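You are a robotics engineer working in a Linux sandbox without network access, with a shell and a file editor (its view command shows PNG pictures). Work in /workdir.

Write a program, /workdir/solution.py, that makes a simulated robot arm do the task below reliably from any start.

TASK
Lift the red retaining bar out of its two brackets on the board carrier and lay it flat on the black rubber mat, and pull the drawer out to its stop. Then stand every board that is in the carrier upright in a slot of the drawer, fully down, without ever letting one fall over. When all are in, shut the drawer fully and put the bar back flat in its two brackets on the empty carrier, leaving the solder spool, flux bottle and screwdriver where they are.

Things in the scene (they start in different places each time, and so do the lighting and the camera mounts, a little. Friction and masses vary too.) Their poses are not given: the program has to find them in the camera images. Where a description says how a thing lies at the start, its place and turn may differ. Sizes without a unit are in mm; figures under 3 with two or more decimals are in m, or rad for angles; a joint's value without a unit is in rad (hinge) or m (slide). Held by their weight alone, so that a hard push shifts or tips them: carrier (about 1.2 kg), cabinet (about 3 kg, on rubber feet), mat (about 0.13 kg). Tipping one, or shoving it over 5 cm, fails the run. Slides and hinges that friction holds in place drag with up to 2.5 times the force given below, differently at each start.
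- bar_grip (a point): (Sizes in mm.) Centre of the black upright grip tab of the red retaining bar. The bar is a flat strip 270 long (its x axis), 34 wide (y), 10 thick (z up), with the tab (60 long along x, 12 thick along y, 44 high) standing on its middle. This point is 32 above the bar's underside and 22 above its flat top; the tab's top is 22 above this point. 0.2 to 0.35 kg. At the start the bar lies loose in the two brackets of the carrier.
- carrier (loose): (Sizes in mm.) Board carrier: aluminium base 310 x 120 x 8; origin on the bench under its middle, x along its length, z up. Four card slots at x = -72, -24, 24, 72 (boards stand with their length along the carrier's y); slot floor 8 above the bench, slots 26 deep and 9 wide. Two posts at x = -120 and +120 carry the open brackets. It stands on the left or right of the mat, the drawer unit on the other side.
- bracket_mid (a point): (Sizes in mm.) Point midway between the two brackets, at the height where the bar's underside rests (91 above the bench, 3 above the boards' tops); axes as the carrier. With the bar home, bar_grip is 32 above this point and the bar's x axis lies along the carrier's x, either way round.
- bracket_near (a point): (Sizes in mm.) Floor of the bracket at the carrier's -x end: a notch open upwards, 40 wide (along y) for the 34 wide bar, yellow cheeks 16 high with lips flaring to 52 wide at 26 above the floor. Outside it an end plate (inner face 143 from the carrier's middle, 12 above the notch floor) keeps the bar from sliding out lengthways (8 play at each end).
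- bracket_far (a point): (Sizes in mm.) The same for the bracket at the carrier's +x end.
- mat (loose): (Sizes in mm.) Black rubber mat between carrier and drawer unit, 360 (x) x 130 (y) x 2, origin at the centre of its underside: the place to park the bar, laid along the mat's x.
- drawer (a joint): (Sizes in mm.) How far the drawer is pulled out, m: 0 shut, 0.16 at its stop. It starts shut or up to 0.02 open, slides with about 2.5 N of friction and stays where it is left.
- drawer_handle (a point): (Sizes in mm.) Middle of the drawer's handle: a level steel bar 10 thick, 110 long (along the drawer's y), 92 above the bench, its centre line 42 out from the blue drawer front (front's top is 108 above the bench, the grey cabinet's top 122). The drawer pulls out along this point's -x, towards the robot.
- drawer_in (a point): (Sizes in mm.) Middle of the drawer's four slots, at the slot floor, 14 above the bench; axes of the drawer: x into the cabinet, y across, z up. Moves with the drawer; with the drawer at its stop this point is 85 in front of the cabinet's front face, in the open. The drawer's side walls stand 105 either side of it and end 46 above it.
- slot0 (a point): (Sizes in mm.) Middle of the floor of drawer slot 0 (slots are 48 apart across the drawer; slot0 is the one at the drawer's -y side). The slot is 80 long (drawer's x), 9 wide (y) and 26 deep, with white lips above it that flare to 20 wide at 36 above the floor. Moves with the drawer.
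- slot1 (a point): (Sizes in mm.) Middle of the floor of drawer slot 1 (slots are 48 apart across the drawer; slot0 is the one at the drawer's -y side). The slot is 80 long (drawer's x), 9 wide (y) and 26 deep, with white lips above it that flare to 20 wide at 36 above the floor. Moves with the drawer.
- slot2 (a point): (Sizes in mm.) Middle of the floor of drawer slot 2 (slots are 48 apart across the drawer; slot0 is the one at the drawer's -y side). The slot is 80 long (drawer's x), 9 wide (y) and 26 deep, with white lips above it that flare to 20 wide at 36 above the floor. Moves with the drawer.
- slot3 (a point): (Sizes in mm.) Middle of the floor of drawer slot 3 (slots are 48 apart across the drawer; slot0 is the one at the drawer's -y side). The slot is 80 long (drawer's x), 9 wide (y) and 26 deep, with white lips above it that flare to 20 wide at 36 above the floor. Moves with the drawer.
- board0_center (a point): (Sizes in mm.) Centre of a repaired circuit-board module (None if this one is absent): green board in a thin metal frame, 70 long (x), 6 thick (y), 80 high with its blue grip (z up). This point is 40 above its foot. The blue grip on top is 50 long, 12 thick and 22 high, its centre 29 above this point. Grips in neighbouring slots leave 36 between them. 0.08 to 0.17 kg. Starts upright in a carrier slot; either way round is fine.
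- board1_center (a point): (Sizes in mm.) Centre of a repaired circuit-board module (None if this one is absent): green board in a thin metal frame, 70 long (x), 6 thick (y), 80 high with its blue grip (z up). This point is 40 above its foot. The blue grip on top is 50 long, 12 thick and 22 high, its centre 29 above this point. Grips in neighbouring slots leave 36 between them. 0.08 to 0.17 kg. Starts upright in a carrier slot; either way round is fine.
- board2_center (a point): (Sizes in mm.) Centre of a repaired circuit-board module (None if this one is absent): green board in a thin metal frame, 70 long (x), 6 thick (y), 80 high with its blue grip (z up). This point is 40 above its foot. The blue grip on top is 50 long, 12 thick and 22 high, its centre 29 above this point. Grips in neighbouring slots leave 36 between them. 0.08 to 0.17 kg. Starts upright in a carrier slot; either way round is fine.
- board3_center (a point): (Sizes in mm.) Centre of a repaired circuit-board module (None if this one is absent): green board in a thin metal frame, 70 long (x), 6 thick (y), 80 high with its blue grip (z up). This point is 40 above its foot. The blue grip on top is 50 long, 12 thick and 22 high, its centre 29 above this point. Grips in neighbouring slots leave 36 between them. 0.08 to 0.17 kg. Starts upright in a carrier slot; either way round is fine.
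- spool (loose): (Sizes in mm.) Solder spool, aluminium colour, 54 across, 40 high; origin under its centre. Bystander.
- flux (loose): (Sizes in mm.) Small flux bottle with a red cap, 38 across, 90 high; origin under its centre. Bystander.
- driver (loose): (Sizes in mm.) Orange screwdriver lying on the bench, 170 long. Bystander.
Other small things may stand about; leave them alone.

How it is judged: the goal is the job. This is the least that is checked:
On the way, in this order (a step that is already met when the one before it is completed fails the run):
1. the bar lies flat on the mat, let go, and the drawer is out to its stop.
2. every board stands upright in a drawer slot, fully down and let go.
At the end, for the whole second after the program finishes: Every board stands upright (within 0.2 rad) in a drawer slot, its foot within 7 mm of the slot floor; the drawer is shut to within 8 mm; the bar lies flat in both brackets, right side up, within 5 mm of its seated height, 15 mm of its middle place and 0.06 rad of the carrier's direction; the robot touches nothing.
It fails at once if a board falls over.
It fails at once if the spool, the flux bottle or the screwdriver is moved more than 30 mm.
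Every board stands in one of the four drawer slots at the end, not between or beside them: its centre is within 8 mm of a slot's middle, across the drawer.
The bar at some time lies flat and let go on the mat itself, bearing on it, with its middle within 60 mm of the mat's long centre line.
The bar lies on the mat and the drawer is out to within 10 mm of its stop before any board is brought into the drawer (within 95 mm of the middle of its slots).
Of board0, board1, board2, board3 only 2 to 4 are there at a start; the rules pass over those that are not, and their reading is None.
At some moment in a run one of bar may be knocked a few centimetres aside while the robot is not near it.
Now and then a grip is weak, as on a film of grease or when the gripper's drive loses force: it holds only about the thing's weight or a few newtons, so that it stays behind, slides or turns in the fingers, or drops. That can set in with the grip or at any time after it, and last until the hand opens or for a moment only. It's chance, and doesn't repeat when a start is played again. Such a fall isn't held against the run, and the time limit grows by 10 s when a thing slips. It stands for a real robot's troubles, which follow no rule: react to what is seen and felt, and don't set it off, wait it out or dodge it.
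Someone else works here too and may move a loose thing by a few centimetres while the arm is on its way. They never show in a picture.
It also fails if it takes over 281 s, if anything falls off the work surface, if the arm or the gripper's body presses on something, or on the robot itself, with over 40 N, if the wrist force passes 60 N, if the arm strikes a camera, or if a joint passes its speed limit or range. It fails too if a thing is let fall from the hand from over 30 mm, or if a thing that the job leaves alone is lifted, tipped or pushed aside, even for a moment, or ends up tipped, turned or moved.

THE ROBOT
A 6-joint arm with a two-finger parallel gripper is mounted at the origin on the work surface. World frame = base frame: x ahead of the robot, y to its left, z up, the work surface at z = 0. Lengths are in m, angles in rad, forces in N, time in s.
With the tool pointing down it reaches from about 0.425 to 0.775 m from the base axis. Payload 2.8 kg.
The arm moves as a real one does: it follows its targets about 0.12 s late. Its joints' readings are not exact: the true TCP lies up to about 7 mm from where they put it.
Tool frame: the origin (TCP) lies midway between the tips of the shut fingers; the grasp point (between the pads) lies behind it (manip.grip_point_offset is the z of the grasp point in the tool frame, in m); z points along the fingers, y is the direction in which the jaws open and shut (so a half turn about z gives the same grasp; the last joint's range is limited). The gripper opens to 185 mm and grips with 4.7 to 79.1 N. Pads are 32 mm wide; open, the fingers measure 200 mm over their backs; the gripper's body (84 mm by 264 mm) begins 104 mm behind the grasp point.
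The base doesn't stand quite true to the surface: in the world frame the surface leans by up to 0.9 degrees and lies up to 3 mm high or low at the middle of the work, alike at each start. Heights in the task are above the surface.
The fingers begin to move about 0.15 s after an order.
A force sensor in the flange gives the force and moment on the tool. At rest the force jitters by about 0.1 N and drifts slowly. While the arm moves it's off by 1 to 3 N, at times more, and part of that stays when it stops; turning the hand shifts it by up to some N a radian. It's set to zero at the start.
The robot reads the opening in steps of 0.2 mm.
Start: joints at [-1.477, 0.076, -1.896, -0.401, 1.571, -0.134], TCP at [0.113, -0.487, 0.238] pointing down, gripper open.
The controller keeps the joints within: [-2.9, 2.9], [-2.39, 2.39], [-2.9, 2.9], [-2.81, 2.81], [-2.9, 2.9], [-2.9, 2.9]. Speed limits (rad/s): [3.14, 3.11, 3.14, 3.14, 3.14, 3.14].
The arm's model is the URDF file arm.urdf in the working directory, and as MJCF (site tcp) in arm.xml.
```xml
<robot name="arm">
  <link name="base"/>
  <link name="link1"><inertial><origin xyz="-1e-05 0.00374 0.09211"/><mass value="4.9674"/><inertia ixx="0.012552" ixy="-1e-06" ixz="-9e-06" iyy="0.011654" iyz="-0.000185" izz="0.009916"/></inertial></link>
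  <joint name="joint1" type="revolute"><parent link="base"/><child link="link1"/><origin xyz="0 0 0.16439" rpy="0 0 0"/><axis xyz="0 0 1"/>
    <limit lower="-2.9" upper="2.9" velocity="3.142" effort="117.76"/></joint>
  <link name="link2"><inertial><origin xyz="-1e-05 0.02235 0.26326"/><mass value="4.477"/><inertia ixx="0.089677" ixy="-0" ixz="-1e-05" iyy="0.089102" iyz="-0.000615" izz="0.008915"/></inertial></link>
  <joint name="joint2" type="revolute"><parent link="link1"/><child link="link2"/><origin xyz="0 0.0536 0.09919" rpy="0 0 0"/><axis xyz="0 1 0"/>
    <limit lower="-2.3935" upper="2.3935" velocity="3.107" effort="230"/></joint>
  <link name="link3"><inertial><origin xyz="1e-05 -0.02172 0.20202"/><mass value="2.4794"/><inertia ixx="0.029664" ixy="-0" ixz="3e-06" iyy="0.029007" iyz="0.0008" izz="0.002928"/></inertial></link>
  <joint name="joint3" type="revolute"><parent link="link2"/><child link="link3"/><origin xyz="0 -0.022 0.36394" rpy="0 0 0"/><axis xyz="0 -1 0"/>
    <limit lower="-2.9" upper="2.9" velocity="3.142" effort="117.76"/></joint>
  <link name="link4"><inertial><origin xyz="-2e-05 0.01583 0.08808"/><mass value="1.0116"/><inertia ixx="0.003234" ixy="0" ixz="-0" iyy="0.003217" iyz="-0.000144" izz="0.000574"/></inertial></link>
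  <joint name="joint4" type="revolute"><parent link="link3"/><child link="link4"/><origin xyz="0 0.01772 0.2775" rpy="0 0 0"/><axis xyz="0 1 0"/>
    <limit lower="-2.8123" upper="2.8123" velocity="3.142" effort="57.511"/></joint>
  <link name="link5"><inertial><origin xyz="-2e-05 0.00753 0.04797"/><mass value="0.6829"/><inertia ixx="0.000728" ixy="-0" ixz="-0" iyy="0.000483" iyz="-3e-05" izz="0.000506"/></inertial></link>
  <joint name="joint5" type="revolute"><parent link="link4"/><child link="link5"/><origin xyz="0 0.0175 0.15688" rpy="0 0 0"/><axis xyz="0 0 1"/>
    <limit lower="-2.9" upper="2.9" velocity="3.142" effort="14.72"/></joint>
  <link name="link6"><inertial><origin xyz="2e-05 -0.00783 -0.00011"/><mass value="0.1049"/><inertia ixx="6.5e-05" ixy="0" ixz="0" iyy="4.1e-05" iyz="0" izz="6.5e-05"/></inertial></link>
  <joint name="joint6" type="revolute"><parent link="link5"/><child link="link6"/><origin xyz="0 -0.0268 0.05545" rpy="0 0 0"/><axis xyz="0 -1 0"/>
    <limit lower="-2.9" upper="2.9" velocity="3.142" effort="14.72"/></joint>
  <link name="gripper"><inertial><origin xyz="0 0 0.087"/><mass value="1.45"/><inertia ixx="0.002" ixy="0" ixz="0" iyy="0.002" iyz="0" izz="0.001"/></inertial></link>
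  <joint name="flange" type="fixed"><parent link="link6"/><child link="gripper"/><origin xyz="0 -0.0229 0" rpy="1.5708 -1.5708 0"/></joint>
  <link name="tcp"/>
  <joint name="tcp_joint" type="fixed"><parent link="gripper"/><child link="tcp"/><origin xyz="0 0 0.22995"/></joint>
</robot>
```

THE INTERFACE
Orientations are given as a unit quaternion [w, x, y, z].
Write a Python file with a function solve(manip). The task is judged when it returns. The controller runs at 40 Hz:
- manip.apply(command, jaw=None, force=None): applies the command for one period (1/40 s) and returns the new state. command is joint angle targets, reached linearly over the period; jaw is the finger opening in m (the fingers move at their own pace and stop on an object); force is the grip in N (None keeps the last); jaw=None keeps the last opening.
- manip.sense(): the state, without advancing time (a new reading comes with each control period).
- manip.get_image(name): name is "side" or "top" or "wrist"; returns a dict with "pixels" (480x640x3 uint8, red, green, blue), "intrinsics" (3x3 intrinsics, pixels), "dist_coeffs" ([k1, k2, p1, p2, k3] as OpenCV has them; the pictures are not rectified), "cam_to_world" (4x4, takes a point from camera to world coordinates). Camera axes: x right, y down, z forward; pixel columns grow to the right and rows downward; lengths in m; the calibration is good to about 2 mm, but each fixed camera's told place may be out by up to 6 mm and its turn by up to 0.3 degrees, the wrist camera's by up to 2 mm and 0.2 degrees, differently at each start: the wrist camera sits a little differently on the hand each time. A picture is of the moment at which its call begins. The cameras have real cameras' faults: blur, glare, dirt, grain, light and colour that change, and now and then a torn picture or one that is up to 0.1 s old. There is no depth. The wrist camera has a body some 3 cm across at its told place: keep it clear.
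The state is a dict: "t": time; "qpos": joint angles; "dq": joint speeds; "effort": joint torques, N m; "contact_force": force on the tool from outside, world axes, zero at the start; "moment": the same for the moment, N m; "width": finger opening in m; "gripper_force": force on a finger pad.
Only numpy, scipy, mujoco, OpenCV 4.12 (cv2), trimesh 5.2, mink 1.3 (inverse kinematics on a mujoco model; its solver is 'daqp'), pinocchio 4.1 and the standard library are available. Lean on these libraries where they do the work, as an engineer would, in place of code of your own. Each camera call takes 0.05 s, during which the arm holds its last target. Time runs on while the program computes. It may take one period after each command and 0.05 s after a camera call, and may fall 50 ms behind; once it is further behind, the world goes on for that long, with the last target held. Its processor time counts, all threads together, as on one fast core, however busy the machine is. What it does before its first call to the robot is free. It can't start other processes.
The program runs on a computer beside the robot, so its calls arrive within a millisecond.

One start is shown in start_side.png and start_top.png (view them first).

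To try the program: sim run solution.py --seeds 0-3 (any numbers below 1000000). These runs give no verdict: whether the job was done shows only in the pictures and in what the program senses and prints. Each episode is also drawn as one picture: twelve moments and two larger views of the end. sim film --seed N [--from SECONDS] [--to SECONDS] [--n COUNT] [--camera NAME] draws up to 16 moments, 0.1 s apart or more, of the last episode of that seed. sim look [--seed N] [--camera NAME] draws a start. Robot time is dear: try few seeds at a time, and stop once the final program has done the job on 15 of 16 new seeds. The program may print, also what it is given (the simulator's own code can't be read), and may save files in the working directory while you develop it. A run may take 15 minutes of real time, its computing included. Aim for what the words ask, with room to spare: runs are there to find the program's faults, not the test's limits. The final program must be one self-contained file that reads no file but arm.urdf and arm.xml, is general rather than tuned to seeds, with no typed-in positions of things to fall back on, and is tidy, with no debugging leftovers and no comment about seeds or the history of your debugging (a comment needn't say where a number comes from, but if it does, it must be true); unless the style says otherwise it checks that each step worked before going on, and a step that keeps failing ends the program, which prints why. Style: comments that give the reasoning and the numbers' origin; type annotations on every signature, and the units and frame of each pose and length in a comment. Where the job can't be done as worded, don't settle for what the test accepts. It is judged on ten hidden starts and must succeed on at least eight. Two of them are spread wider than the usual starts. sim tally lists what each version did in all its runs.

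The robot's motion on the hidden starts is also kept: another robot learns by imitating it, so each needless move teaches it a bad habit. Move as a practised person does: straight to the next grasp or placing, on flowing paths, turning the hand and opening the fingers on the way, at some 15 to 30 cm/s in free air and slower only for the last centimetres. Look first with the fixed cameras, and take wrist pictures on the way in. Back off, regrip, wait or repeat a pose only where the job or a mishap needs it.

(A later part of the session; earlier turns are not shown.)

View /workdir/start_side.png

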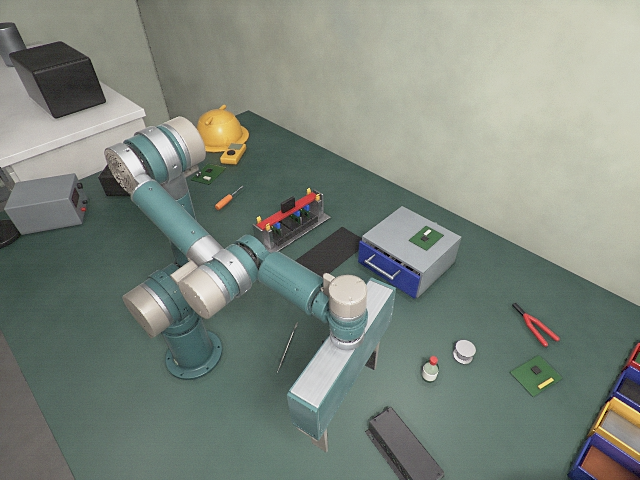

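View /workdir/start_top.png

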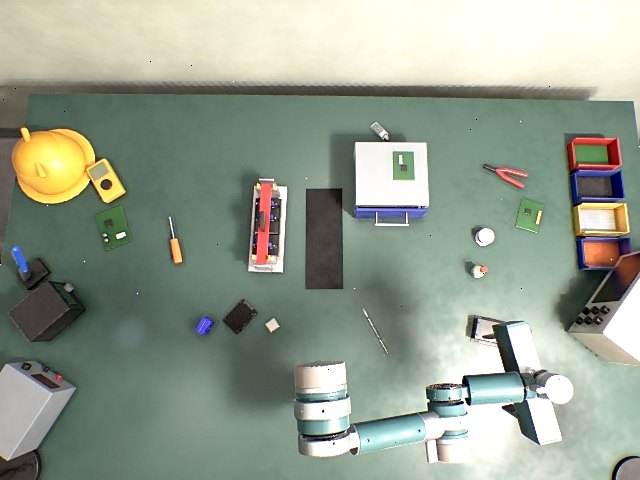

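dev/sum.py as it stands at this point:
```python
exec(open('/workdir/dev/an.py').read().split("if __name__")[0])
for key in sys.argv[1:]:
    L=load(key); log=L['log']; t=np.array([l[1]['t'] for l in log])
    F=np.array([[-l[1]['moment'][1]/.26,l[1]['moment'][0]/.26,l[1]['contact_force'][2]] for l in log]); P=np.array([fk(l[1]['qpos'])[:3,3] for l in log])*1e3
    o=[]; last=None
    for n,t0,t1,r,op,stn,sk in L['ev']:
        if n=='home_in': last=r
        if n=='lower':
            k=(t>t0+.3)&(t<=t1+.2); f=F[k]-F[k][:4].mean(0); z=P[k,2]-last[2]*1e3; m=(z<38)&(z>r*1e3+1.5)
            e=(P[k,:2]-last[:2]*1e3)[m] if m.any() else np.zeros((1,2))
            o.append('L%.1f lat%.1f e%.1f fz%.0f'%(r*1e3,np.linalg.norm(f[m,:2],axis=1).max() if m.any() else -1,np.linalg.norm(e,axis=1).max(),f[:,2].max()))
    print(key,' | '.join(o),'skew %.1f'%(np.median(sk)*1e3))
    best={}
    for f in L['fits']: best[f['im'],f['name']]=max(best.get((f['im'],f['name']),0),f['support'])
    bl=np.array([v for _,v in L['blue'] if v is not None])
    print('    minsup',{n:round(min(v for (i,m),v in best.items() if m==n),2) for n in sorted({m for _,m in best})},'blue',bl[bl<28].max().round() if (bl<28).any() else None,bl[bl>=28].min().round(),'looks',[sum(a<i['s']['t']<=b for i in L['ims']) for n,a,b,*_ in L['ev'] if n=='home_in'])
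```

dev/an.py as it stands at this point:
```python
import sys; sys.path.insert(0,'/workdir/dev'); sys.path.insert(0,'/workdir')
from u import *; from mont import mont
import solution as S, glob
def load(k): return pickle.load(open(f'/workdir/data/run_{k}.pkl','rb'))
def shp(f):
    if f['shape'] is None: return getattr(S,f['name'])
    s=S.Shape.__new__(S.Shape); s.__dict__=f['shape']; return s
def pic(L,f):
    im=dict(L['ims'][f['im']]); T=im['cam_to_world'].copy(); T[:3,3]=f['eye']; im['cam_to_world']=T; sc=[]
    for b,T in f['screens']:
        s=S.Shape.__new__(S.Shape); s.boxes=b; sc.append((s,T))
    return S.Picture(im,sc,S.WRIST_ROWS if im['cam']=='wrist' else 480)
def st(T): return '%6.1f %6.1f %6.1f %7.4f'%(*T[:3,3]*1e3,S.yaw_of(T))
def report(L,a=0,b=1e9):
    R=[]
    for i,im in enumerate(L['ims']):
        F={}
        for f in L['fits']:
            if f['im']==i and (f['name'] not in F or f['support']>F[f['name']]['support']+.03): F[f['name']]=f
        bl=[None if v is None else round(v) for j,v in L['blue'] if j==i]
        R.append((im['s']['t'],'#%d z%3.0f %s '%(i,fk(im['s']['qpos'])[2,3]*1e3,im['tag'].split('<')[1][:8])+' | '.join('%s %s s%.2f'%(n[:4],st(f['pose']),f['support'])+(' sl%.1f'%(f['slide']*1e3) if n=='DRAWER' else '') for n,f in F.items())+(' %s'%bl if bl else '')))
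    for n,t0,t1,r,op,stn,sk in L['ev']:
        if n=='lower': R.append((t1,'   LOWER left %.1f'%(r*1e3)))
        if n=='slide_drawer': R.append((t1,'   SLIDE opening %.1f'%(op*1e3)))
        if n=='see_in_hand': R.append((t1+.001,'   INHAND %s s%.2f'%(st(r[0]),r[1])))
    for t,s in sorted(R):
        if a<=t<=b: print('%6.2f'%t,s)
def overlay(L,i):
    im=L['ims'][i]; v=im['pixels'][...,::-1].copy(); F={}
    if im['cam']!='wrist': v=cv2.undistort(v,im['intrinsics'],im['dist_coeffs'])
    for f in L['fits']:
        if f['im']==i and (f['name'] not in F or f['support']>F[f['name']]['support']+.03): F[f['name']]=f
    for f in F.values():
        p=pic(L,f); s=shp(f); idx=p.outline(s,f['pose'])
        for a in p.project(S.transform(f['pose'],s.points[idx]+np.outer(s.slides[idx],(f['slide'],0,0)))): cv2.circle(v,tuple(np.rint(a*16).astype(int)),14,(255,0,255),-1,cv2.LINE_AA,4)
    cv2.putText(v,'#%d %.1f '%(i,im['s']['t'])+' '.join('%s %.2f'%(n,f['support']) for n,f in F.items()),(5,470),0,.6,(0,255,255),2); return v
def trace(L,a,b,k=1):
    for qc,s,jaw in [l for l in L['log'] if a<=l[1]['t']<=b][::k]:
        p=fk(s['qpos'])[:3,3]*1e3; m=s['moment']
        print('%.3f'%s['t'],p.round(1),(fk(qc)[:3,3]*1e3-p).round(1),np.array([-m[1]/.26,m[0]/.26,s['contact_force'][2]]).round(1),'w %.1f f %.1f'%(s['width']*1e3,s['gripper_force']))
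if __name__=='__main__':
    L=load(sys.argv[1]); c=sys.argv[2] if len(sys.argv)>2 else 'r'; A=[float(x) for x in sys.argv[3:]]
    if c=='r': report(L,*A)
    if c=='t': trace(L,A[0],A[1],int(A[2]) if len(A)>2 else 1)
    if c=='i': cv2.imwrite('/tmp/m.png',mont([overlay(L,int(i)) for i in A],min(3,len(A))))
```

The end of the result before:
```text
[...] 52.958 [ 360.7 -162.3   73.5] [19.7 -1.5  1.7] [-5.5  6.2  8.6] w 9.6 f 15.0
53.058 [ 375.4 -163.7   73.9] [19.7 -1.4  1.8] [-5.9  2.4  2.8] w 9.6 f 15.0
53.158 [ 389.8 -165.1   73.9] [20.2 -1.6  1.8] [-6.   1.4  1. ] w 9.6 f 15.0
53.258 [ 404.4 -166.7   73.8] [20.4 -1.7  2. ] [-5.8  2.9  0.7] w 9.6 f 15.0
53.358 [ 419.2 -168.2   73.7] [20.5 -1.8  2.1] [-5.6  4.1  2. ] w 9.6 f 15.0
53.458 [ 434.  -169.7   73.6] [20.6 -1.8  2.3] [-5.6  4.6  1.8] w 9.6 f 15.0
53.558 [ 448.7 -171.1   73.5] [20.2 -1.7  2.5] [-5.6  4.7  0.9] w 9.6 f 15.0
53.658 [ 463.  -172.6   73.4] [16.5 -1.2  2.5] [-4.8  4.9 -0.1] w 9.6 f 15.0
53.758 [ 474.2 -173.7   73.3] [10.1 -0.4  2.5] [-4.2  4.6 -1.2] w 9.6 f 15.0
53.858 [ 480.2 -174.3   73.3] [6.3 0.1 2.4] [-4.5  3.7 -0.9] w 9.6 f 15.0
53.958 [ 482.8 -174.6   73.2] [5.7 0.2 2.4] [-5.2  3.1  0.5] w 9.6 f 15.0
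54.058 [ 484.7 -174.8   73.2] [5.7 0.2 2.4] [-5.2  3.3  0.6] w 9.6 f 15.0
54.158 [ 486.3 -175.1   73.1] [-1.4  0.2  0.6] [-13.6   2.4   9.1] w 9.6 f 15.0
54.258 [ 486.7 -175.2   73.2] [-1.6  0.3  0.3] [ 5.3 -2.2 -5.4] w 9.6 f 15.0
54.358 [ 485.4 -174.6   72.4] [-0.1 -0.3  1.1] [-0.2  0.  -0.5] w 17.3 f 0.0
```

```bash
cd /workdir; python dev/an.py 2433513 r 0 10;python dev/an.py 2433513 r 54 70; python dev/an.py 2188933 | grep -E "DRAW|\["; python dev/an.py 2560144 | grep -E "DRAW"
```

View /workdir/pics/film_34_3.png

```text
  0.15 #0 z238 attempt BAR  564.6  189.1   90.9  0.0228 s0.97 | MAT  475.5   50.2   -0.1  0.0285 s0.89 | DRAW  602.0 -195.9   -2.1 -0.1008 s1.00 sl2.1 | CARR  562.4  189.7   -0.5  0.0251 s0.97
  3.72 #1 z229 home_in CARR  558.3  196.0   -0.8  0.0274 s0.83 | BAR  560.4  195.6   89.6  0.0283 s0.91 [65, 77, 71, 67]
  3.89 #2 z209 home_in CARR  558.4  196.0   -2.3  0.0223 s0.80 | BAR  560.4  195.5   88.8  0.0243 s0.99 [64, 72, 75, 70]
  5.42 #3 z114 see_in_h BAR  560.6  195.7   86.5  0.0249 s0.99
  5.42    INHAND    0.4    0.2  -28.0  0.0007 s0.99
  5.92 #4 z128 see_in_h BAR  560.5  195.6  100.0  0.0246 s1.00
  5.92    INHAND    0.4    0.2  -27.6  0.0004 s1.00
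  6.97 #5 z169 home_in MAT  463.0   65.8   14.2  0.0219 s0.95
  7.14 #6 z146 home_in MAT  463.0   65.7   14.5  0.0252 s0.95
  7.32 #7 z139 home_in MAT  463.0   65.7   14.8  0.0260 s0.97
  7.49 #8 z149 home_in MAT  463.0   65.9   14.9  0.0270 s0.98
  9.39    LOWER left -8.0
 54.43    SLIDE opening 0.9
 54.86 #46 z 99 check DRAW  613.3 -188.7   -4.9 -0.1128 s0.93 sl-0.5
 56.31 #47 z161 home_in BAR  411.3   56.2   15.8  0.0174 s0.96
 56.48 #48 z135 home_in BAR  411.4   56.9   15.5  0.0092 s0.97
 56.66 #49 z125 home_in BAR  410.5   56.9   15.2  0.0090 s0.98
 56.83 #50 z136 home_in BAR  409.0   56.8   14.9  0.0083 s0.94
 57.01 #51 z130 home_in BAR  408.4   56.7   14.7  0.0079 s0.95
 58.48 #52 z 41 see_in_h BAR  408.4   56.7    5.6  0.0077 s0.91
 58.48    INHAND   -0.6    0.0  -35.7  0.0002 s0.91
 59.01 #53 z 54 see_in_h BAR  406.5   56.6   19.1  0.0079 s0.93
 59.01    INHAND   -0.6   -0.1  -35.0  0.0005 s0.93
 60.48 #54 z222 home_in CARR  557.8  195.8   -1.7  0.0293 s0.90
 60.66 #55 z206 home_in CARR  556.9  195.6   -2.4  0.0256 s0.82
 61.58    LOWER left 14.1
 62.31 #56 z152 check BAR  562.9  195.7   89.7  0.0278 s1.00
  0.07 #0 z238 attempt BAR  473.3  309.6   90.9  0.1285 s0.80 | MAT  615.1  113.6    0.1  0.2568 s1.00 | DRAW  575.2 -195.1   -0.8 -0.0273 s0.84 sl4.4 | CARR  469.6  311.0   -0.1  0.1352 s0.96
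  4.04 #1 z229 home_in CARR  470.6  303.0   -4.8  0.1377 s0.79 | BAR  474.4  301.6   86.8  0.1382 s0.99 [31, 55, 2, 61]
  4.22 #2 z209 home_in CARR  470.6  302.9   -5.8  0.1323 s0.78 | BAR  474.3  301.4   86.5  0.1329 s1.00 [38, 52, 0, 58]
 11.86 #8 z190 home_in DRAW  577.4 -204.9   -5.5 -0.0225 s0.90 sl1.7
 12.03 #9 z175 home_in DRAW  576.9 -205.0   -2.1 -0.0272 s0.88 sl-0.9
 17.41 #10 z179 attempt DRAW  432.9 -191.2   -5.6 -0.0295 s0.88 sl0.2
 17.73 #11 z160 home_in CARR  471.2  299.5   -4.2  0.1370 s0.79 | BOAR  398.5  287.2    3.2  1.7084 s0.99 [102, 101, 3, 105]
 17.91 #12 z143 home_in CARR  470.5  299.6   -2.3  0.1368 s0.78 | BOAR  398.4  287.2    3.5  1.7075 s0.99 [100, 101, 2, 114]
 22.08 #15 z206 home_in DRAW  434.2 -198.0   -7.2 -0.0291 s0.81 sl3.0
 22.26 #16 z181 home_in DRAW  434.4 -198.0   -7.3 -0.0298 s0.80 sl-0.0
 26.56 #18 z168 home_in CARR  469.9  299.9   -2.9  0.1416 s0.81 | BOAR  445.8  295.0    3.8  1.7111 s1.00 [6, 105, 1, 109]
 26.73 #19 z150 home_in CARR  469.9  299.8   -1.6  0.1398 s0.67 | BOAR  445.6  295.4    5.1  1.7067 s1.00 [2, 102, 7, 102]
 31.21 #22 z205 home_in DRAW  434.6 -199.0   -7.1 -0.0313 s0.80 sl-0.0
 31.38 #23 z182 home_in DRAW  434.8 -198.9   -6.8 -0.0299 s0.83 sl-0.3
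 35.81 #25 z170 home_in CARR  469.6  300.4   -1.0  0.1415 s0.75 | BOAR  541.7  309.3    5.7  1.7097 s1.00 [-1, 6, 7, 103]
 35.98 #26 z151 home_in CARR  469.6  299.8   -0.8  0.1394 s0.72 | BOAR  541.4  309.7    6.4  1.7066 s1.00 [-1, 6, 1, 103]
 40.58 #29 z205 home_in DRAW  434.9 -198.9   -5.6 -0.0300 s0.81 sl0.1
 40.76 #30 z182 home_in DRAW  435.1 -198.8   -6.3 -0.0297 s0.83 sl-0.4
 44.43 #32 z184 home_in DRAW  435.2 -199.0   -6.4 -0.0274 s0.87 sl0.0
 44.61 #33 z169 home_in DRAW  435.8 -199.5   -8.0 -0.0315 s0.83 sl0.0
 48.58 #34 z 97 check DRAW  597.6 -203.1   -9.2 -0.0304 s0.39 sl-3.0
 48.76 #35 z132 check DRAW  597.3 -203.8   -6.8 -0.0301 s0.63 sl-3.0
  0.03 #0 z238 attempt BAR  502.0 -295.2   90.8 -0.0359 s0.96 | MAT  624.2 -126.0    0.2 -0.0280 s1.00 | DRAW  645.1  284.6   -1.1 -0.0525 s1.00 sl0.6 | CARR  496.9 -294.4   -0.5 -0.0350 s0.98
  9.65 #8 z190 home_in DRAW  645.5  288.6   -3.1 -0.0576 s0.86 sl0.8
  9.82 #9 z175 home_in DRAW  645.3  288.6   -0.9 -0.0554 s0.92 sl-0.4
 15.72 #10 z181 attempt DRAW  494.6  292.6   -2.6 -0.0500 s0.99 sl1.0
 20.77 #15 z203 home_in DRAW  494.1  296.3    1.3 -0.0459 s0.91 sl1.5
 20.95 #16 z181 home_in DRAW  494.3  296.0    2.1 -0.0482 s0.91 sl1.3
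 30.32 #22 z203 home_in DRAW  493.8  296.6    0.0 -0.0467 s0.90 sl1.6
 30.50 #23 z181 home_in DRAW  494.0  296.4    0.2 -0.0507 s0.94 sl1.4
 40.20 #29 z204 home_in DRAW  493.5  296.6   -0.7 -0.0485 s0.89 sl1.7
 40.38 #30 z182 home_in DRAW  493.8  296.5   -0.7 -0.0519 s0.93 sl1.4
 44.03 #32 z190 home_in DRAW  491.9  295.4    2.6 -0.0505 s0.81 sl0.0
 44.21 #33 z176 home_in DRAW  492.4  295.8    1.3 -0.0490 s0.77 sl0.0
 48.11 #34 z105 check DRAW  653.7  287.5   -2.3 -0.0469 s0.48 sl1.2
 48.28 #35 z140 check DRAW  653.0  288.1    1.2 -0.0490 s0.60 sl0.9
```

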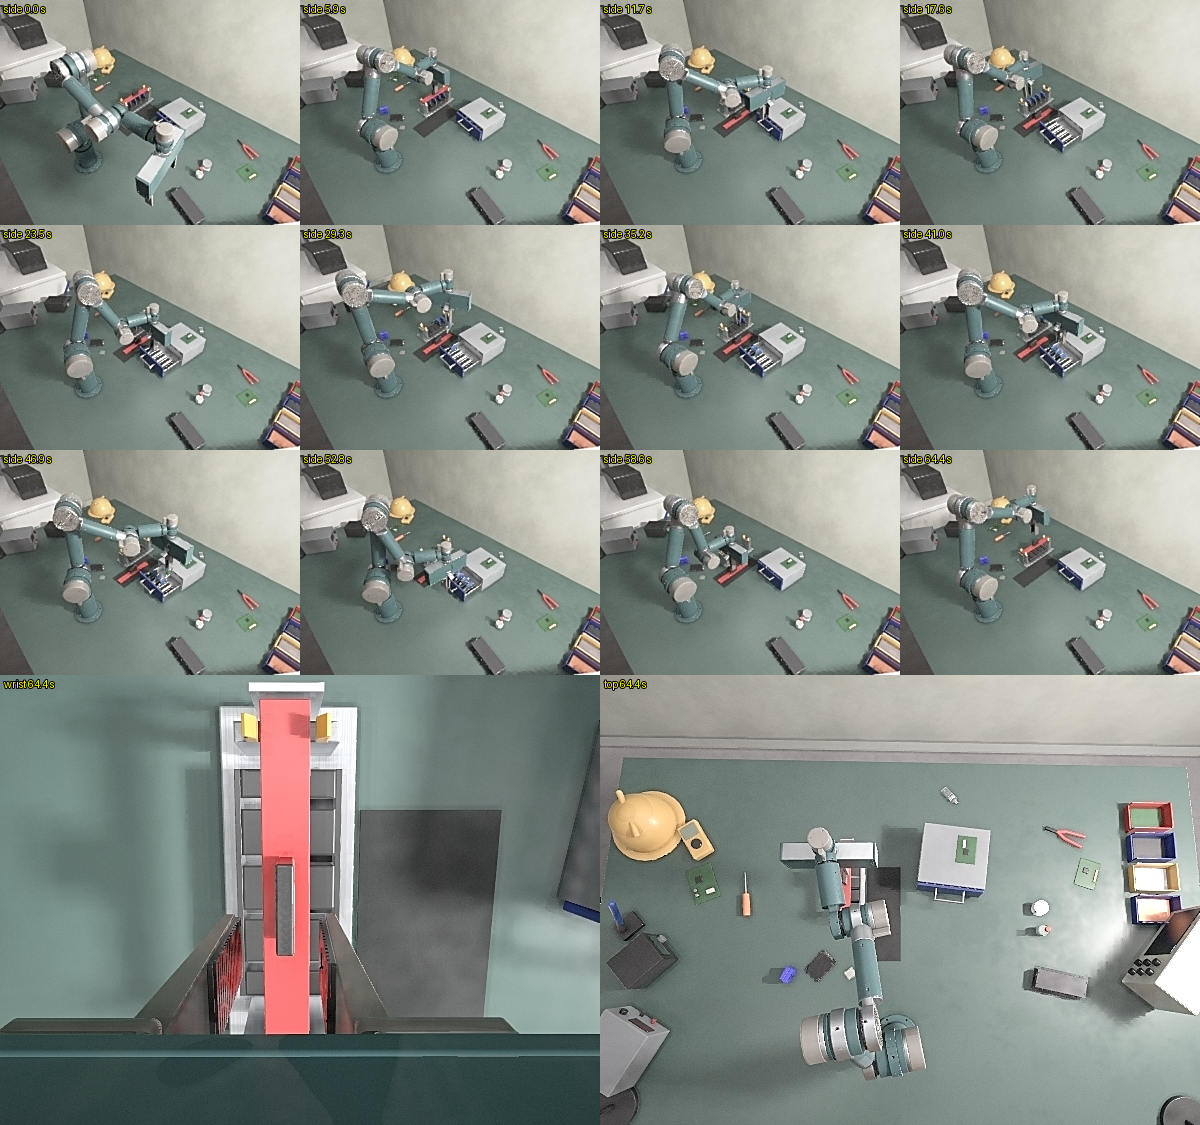

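```bash
cd /workdir; python - <<'E'
exec(open('/workdir/dev/an.py').read().split("if __name__")[0])
A,B,C=load(2188933),load(2560144),load(2288482)
cv2.imwrite('/tmp/m.png',mont([overlay(A,i) for i in (1,9,34,35,19,23)]+[overlay(B,i) for i in (9,34,35)],3))
report(C,8,36)
E
```

View /tmp/m.png

```text
  8.12    LOWER left 1.1
  8.90 #7 z 60 check BAR  622.6   53.5   -3.4  0.0338 s1.00
 10.38 #8 z192 home_in DRAW  649.1 -236.8   -8.1 -0.1341 s0.86 sl1.6
 10.55 #9 z175 home_in DRAW  648.6 -236.7   -4.9 -0.1394 s0.88 sl-0.7
 13.93    SLIDE opening 158.8
 15.93 #10 z183 attempt DRAW  494.0 -219.0   -8.2 -0.1431 s0.83 sl-0.1
 16.25 #11 z165 home_in CARR  543.1  205.1   -3.0 -0.0661 s0.81 | BOAR  567.7  202.6    6.2  1.5039 s1.00 [-3, -4, 117, 117]
 16.43 #12 z148 home_in CARR  543.3  205.0   -2.8 -0.0663 s0.78 | BOAR  567.7  202.7    5.7  1.5040 s0.99 [-2, -4, 117, 120]
 17.77 #13 z 68 see_in_h BOAR  567.6  202.7    6.3  1.5044 s0.94
 17.78    INHAND    0.1   -0.5  -61.2 -0.0001 s0.94
 18.27 #14 z 81 see_in_h BOAR  567.3  202.7   19.6  1.5045 s0.94
 18.28    INHAND    0.1   -0.2  -61.2 -0.0000 s0.94
 20.38 #15 z205 home_in DRAW  495.8 -215.5   -9.8 -0.1423 s0.71 sl1.0
 20.55 #16 z182 home_in DRAW  496.3 -215.7  -10.1 -0.1385 s0.69 sl-0.9
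 22.00    LOWER left 3.5
 22.32 #17 z 69 check BOAR  505.3 -145.0    5.1 -0.1312 s1.00
 24.27 #18 z171 home_in CARR  542.7  205.6   -4.1 -0.0643 s0.92 | BOAR  615.3  201.2    5.2  1.5031 s1.00 [0, -4, -3, 114]
 24.45 #19 z151 home_in CARR  542.4  205.3   -3.7 -0.0675 s0.92 | BOAR  615.2  201.4    4.9  1.5032 s0.99 [1, -4, -4, 112]
 25.82 #20 z 67 see_in_h BOAR  614.3  201.5    5.0  1.5032 s0.88
 25.83    INHAND    0.1   -0.2  -61.7 -0.0001 s0.88
 26.32 #21 z 80 see_in_h BOAR  614.0  201.5   18.3  1.5032 s0.94
 26.33    INHAND    0.1    0.0  -61.7 -0.0001 s0.94
 28.62 #22 z205 home_in DRAW  496.3 -215.1   -9.5 -0.1461 s0.76 sl1.4
 28.80 #23 z183 home_in DRAW  496.8 -215.1   -9.1 -0.1407 s0.74 sl-0.8
 30.27    LOWER left 2.9
 30.60 #24 z 68 check BOAR  500.0 -191.8    4.5 -0.1328 s1.00
 32.33 #25 z181 home_in DRAW  494.8 -213.2   -8.6 -0.1374 s0.84 sl0.0
 32.50 #26 z167 home_in DRAW  495.9 -214.0  -12.7 -0.1427 s0.74 sl0.0
 35.95    SLIDE opening 0.6
```

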